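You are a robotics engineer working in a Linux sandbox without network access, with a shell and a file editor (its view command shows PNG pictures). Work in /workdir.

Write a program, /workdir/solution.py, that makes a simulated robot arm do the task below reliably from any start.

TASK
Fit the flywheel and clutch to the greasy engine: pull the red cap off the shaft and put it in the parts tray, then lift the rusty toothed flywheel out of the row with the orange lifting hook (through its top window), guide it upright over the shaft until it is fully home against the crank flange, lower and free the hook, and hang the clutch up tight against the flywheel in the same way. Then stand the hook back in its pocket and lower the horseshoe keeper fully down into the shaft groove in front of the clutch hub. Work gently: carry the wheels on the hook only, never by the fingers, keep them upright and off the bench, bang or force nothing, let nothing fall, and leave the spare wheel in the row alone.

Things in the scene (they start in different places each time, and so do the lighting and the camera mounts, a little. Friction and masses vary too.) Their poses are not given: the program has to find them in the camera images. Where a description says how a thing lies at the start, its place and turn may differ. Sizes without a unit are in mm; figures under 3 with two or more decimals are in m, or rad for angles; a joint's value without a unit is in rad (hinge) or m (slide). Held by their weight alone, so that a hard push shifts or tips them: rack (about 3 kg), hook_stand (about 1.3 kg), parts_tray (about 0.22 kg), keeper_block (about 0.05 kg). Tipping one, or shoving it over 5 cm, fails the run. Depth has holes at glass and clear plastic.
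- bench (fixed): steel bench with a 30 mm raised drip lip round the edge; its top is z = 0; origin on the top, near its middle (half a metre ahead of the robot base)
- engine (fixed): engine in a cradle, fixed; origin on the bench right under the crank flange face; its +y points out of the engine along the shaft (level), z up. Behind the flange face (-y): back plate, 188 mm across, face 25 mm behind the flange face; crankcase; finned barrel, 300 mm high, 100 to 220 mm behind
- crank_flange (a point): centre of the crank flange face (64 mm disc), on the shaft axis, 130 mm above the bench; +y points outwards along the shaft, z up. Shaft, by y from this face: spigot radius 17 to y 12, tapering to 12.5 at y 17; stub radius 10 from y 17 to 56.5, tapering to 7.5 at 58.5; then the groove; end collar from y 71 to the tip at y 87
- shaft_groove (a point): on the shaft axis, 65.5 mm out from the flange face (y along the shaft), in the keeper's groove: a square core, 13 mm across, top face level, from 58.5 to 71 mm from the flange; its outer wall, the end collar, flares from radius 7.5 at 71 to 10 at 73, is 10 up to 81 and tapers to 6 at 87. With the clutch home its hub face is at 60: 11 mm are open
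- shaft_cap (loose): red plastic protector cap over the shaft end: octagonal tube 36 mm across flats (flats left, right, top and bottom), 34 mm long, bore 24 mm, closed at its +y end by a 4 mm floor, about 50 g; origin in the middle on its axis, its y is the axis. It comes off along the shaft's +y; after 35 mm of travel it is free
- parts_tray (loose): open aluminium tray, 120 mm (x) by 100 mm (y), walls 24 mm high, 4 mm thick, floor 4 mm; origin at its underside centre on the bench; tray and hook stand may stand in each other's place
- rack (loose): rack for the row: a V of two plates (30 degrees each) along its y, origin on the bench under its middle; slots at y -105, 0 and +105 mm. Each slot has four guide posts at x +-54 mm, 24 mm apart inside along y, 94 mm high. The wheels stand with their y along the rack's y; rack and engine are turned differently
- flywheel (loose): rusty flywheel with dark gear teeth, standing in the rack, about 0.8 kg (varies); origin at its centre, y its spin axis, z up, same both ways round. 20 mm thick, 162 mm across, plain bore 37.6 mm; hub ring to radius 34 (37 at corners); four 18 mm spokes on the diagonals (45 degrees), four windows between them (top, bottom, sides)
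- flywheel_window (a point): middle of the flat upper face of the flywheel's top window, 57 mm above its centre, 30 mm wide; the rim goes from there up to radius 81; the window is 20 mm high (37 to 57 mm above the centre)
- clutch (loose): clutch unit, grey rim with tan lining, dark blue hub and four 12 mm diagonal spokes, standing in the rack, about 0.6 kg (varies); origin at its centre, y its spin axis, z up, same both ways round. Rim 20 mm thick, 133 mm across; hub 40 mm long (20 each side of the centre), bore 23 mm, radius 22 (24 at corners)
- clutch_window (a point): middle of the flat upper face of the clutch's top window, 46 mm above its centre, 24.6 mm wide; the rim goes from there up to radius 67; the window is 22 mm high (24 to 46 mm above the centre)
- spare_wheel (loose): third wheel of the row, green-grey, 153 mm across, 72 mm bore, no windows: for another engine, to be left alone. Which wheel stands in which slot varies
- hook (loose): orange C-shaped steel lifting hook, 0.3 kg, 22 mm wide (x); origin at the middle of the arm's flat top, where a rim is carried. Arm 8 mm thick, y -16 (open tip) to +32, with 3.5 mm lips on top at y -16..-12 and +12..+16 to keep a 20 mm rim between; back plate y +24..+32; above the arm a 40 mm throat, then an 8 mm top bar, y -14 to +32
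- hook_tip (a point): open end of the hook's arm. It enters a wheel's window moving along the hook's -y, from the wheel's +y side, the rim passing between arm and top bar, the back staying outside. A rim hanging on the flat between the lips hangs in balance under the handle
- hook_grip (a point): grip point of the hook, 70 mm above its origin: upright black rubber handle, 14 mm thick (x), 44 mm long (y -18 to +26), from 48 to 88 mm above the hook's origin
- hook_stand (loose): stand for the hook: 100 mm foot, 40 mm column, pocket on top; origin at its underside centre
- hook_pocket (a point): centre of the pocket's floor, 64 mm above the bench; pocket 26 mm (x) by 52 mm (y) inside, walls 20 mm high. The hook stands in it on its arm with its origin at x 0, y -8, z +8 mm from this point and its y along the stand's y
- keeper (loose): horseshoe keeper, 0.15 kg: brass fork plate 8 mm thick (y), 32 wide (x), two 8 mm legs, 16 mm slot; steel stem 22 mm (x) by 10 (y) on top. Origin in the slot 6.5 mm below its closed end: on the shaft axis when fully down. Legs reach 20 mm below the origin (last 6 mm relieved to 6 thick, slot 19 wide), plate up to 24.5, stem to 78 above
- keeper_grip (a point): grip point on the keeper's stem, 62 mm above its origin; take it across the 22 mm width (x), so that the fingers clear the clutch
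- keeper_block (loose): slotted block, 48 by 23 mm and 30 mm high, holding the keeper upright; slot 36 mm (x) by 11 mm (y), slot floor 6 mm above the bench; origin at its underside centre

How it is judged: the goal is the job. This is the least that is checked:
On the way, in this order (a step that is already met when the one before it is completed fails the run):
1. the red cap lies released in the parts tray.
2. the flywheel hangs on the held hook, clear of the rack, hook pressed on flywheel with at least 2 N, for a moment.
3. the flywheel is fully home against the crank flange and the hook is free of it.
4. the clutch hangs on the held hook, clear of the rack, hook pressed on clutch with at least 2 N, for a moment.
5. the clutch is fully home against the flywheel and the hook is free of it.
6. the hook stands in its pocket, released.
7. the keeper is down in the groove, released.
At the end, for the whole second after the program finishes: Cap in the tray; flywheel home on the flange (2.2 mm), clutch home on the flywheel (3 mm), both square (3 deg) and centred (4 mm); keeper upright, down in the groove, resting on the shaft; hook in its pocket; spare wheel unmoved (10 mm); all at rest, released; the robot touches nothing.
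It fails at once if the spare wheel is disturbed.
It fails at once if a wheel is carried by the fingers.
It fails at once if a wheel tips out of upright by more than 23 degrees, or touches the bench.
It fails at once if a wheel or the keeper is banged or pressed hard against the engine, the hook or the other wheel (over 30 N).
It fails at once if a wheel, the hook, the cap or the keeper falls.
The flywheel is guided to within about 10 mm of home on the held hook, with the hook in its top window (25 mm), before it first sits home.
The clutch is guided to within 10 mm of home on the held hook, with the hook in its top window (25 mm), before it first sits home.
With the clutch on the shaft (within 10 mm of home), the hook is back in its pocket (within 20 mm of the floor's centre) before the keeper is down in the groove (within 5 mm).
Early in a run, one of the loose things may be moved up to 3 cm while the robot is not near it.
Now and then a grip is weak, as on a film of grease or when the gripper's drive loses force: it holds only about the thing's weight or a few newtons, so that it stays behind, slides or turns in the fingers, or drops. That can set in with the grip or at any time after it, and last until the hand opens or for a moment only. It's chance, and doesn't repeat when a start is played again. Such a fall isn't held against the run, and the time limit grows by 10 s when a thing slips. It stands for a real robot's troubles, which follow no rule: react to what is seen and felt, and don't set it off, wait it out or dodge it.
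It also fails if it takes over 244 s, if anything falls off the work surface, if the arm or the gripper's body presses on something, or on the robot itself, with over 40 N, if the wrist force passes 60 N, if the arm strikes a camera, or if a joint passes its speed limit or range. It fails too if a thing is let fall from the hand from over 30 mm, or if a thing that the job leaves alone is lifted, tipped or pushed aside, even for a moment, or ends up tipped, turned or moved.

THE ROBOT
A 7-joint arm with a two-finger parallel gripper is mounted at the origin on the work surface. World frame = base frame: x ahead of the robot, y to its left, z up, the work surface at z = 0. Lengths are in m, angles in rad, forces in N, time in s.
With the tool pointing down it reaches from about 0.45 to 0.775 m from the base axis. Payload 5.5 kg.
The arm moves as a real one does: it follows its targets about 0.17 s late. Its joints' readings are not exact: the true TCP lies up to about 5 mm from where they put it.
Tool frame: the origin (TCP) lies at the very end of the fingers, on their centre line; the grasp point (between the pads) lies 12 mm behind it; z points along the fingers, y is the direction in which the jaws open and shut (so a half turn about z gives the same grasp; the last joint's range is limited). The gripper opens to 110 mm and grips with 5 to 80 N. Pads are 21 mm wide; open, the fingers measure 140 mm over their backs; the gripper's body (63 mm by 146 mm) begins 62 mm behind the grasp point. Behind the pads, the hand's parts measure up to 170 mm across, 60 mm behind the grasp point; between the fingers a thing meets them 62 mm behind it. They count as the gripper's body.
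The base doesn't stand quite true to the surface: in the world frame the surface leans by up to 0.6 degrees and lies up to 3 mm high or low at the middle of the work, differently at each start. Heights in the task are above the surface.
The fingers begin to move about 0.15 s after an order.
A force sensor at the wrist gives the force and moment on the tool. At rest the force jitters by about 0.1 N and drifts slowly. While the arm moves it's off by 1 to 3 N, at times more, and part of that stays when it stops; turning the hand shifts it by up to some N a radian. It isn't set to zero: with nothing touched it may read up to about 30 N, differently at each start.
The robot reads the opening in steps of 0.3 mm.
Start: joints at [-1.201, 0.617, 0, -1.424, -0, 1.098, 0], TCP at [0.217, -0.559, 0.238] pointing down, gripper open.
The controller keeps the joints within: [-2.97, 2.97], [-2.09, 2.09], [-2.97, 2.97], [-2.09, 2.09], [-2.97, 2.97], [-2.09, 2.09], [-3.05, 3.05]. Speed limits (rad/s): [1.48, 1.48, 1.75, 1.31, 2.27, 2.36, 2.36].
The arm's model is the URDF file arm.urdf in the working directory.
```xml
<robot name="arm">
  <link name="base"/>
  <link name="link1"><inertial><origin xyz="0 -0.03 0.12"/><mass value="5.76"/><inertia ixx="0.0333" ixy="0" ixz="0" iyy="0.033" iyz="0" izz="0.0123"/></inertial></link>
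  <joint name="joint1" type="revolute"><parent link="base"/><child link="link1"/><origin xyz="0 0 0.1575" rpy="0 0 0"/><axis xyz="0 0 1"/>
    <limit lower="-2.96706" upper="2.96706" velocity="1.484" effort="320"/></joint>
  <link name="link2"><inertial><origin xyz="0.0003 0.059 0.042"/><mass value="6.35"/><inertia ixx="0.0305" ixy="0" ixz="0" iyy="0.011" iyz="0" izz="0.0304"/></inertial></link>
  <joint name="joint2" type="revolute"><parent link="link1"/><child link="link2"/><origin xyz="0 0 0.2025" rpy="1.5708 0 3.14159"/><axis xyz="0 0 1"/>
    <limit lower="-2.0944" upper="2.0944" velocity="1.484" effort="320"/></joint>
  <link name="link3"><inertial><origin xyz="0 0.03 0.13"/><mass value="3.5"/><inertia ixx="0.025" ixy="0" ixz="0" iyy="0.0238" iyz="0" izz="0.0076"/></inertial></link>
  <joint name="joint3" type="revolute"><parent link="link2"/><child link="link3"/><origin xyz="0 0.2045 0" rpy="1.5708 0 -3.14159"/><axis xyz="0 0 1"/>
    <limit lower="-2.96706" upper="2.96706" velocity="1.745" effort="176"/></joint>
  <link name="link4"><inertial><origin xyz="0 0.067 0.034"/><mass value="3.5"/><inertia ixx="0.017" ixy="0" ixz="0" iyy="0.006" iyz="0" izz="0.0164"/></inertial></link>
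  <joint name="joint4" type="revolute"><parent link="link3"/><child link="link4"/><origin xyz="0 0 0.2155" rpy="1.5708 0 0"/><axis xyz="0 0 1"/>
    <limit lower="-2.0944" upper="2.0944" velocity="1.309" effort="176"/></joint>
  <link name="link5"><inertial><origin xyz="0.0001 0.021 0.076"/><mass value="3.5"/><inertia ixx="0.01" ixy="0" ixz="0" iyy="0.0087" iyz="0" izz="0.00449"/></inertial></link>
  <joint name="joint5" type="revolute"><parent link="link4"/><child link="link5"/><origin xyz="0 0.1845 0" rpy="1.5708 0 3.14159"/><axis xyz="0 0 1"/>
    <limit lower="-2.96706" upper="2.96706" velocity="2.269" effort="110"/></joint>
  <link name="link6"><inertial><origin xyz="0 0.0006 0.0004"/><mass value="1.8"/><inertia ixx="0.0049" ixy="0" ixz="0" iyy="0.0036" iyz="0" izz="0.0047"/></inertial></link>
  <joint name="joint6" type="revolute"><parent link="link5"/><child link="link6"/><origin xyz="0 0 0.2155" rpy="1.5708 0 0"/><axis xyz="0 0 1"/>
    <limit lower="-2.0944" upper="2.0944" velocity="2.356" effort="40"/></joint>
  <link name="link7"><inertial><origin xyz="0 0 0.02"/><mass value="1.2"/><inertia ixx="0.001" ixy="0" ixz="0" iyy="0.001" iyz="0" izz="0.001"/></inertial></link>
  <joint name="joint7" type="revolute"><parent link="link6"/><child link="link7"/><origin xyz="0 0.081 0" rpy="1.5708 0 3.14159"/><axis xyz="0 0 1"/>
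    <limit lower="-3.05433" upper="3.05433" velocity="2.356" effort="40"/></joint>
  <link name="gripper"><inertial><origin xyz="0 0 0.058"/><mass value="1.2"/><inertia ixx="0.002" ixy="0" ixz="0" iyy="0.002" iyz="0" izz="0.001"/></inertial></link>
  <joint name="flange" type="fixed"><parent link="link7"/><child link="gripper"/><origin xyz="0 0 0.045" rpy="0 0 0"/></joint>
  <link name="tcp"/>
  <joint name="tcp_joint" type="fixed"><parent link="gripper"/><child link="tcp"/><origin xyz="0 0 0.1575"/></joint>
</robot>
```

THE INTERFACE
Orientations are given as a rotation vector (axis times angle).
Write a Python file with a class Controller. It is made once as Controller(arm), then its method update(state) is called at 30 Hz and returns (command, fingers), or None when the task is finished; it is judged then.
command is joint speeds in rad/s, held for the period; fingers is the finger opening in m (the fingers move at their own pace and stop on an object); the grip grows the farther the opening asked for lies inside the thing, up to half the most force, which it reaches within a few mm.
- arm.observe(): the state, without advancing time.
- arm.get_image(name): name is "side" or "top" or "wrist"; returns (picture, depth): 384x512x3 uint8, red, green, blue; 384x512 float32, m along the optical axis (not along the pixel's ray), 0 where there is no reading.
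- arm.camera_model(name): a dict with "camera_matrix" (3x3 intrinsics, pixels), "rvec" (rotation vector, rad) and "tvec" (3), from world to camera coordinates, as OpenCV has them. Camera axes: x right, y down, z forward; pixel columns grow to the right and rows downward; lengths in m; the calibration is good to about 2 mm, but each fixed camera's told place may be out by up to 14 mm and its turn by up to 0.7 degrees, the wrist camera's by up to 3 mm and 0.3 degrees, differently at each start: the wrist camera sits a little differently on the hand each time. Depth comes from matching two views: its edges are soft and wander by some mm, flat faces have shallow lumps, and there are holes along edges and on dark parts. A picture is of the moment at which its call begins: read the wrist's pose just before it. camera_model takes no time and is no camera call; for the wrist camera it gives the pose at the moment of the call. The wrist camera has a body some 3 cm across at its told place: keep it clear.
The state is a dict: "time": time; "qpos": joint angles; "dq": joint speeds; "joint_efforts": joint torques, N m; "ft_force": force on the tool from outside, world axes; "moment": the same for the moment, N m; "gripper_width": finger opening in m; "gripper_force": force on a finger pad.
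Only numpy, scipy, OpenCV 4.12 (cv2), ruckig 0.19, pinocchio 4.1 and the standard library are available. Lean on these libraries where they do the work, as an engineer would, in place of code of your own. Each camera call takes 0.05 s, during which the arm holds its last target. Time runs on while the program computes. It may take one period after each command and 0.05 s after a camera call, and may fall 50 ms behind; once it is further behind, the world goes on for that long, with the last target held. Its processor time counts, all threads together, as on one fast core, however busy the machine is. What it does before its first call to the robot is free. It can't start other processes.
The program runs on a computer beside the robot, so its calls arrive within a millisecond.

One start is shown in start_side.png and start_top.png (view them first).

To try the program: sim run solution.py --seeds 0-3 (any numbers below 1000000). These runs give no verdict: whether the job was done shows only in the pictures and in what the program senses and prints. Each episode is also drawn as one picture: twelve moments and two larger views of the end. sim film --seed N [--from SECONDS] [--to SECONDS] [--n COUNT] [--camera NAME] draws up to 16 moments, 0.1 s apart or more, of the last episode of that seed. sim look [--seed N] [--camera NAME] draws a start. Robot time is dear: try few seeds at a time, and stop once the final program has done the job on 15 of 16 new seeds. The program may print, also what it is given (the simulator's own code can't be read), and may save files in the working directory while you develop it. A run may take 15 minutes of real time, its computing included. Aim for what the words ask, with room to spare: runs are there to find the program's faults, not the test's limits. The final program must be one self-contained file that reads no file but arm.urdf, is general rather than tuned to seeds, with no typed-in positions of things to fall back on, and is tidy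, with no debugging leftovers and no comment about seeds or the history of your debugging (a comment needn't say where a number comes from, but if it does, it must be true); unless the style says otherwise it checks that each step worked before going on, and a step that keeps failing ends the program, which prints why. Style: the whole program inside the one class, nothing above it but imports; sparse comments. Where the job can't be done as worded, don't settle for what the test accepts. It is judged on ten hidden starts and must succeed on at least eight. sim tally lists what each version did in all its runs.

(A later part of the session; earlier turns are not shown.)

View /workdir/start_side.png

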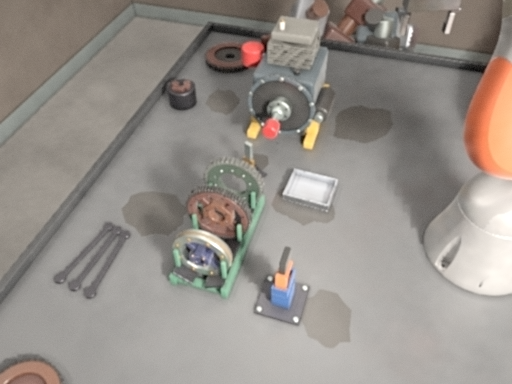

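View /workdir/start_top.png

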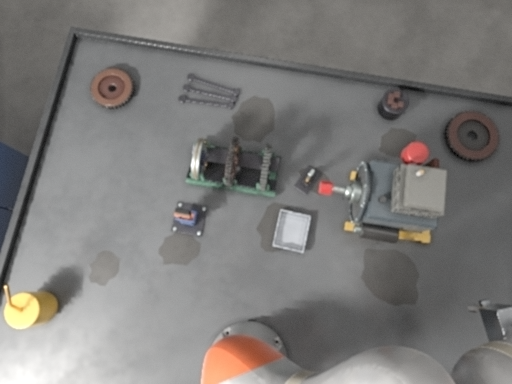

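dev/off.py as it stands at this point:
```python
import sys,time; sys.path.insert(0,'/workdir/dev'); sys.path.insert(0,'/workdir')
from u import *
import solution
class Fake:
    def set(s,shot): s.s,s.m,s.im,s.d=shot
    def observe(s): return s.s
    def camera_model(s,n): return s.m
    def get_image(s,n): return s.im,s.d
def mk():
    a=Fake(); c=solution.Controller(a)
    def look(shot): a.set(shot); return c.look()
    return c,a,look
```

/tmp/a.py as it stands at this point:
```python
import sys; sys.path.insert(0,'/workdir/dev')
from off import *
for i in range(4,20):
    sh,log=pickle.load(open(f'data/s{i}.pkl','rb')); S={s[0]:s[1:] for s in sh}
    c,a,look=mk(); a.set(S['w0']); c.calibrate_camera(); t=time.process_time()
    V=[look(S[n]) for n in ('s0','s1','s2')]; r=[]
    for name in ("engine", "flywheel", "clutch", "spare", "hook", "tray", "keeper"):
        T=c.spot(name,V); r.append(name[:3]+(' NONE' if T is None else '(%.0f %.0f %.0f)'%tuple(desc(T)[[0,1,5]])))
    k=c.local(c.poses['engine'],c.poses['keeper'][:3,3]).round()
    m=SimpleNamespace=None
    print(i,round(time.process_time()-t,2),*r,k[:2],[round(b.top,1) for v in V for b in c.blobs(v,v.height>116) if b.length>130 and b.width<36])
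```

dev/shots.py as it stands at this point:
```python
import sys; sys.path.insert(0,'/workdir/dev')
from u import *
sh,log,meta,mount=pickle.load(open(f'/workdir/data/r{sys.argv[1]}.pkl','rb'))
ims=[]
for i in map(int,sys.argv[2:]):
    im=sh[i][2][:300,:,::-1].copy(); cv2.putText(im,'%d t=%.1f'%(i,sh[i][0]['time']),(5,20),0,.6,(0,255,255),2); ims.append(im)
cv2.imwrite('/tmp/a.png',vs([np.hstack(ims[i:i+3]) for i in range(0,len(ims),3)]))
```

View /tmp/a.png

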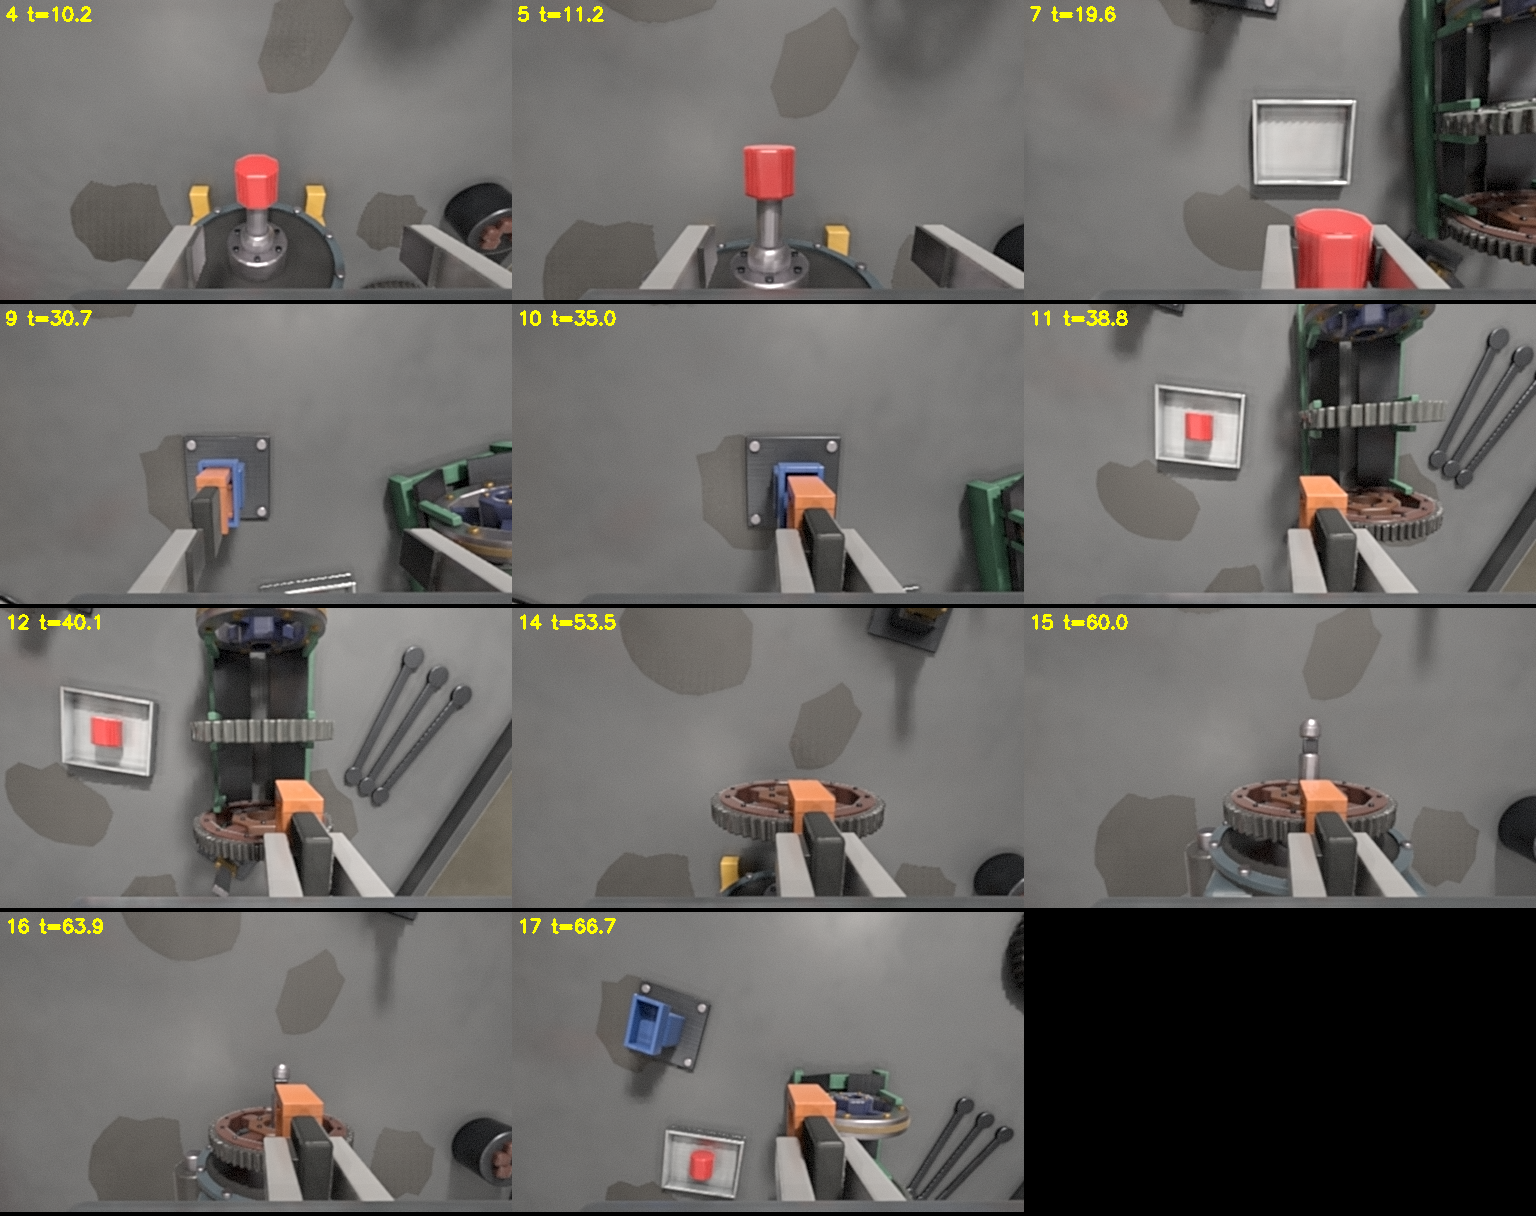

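```bash
cd /workdir; cat > /tmp/a.py <<'E'
import sys; sys.path.insert(0,'/workdir/dev')
from off import *
sh,log,meta,mount=pickle.load(open('data/r7989.pkl','rb'))
c,a,look=mk(); c.mount=mount; E=meta[16][0]['engine']; c.hook_in_hand=meta[16][1]
def shape(p,R,ty,sy,r0=71):
    w=c.FLYWHEEL; r, y = np.hypot(p[:, 0], p[:, 2]), np.abs(p[:, 1])
    rim = c.meet(np.maximum(r - r0, w.window - c.polygon(p, 12)), y - 10)
    te = c.meet(c.span(r,62,R),y-ty)
    hub = c.meet(np.maximum(c.polygon(p, 8) - w.hub, w.bore - r), y - 10)
    diagonal = np.abs(np.abs(p[:, 0]) - np.abs(p[:, 2])) / np.sqrt(2)
    spokes = c.meet(diagonal - 9, c.span(r, w.hub - 2, w.window + 6), y - sy)
    return np.min([rim,te, hub, spokes], 0)
V={i:look(sh[i]) for i in (13,14,16)}; V={i:c.only(v,c.off_hand(v)) for i,v in V.items()}
for R,ty,sy in ((79,10,7.5),(78,10,7.5),(78,8.5,7.5),(78,8,7),(78,8,8),(78,7,7),(77.5,8,7)):
    f=lambda p:shape(p,R,ty,sy); o=[]
    for i in V:
        T0=E@c.frame(y=10,z=-1.8) if i==16 else V[i].hand@c.hook_in_hand@c.frame(z=-57)
        T,n=c.fit(f,T0,[V[i]],(0,1,2,3,5),(6,3,2)); o+=[desc(np.linalg.inv(T0)@T)[[0,1,2,3,5]],n]
    print(R,ty,sy,*o)
f=lambda p:shape(p,78,8,7)
cv2.imwrite('/tmp/a.png',vs([resid(c,f,c.fit(f,V[14].hand@c.hook_in_hand@c.frame(z=-57),[V[14]],(0,1,2,5))[0],[V[14]],(-90,-20,-90),(90,20,90),4000),resid(c,f,E@c.frame(y=10,z=-1.8),[V[16]],(-90,-20,-90),(90,20,90),4000)]))
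E
python3 /tmp/a.py
```

View /tmp/a.png

```text
79 10 7.5 [ 0.2   0.6  -1.41  0.74  0.2 ] 3912 [ 0.07  0.41 -1.18  0.75 -0.02] 4068 [ 0.17 -0.41 -1.14  0.34  0.09] 2195
78 10 7.5 [ 0.09  0.48 -0.37  0.56  0.2 ] 3988 [ 0.07  0.32 -0.14  0.6  -0.06] 4136 [-0.28 -0.44 -0.31  0.26  0.09] 2216
78 8.5 7.5 [ 0.08  0.47 -0.23  0.23  0.07] 4270 [ 0.05  0.44 -0.01  0.25 -0.06] 4378 [-0.3  -0.37 -0.18 -0.12 -0.03] 2301
78 8 7 [ 0.1   0.6  -0.2   0.12  0.04] 4306 [ 0.05  0.54  0.03  0.12 -0.06] 4394 [-0.3  -0.28 -0.13 -0.27 -0.07] 2326
78 8 8 [ 0.11  0.43 -0.17 -0.05  0.05] 4280 [ 0.05  0.47  0.02  0.03 -0.05] 4368 [-0.31 -0.29 -0.15 -0.29 -0.07] 2253
78 7 7 [ 0.11  0.67 -0.11 -0.34  0.08] 4290 [ 0.05  0.63  0.1  -0.27 -0.02] 4390 [-0.3  -0.21 -0.06 -0.73 -0.1 ] 2276
77.5 8 7 [0.1  0.55 0.24 0.11 0.05] 4306 [ 0.09  0.51  0.45  0.1  -0.06] 4390 [-0.51 -0.29  0.24 -0.27 -0.06] 2325
```

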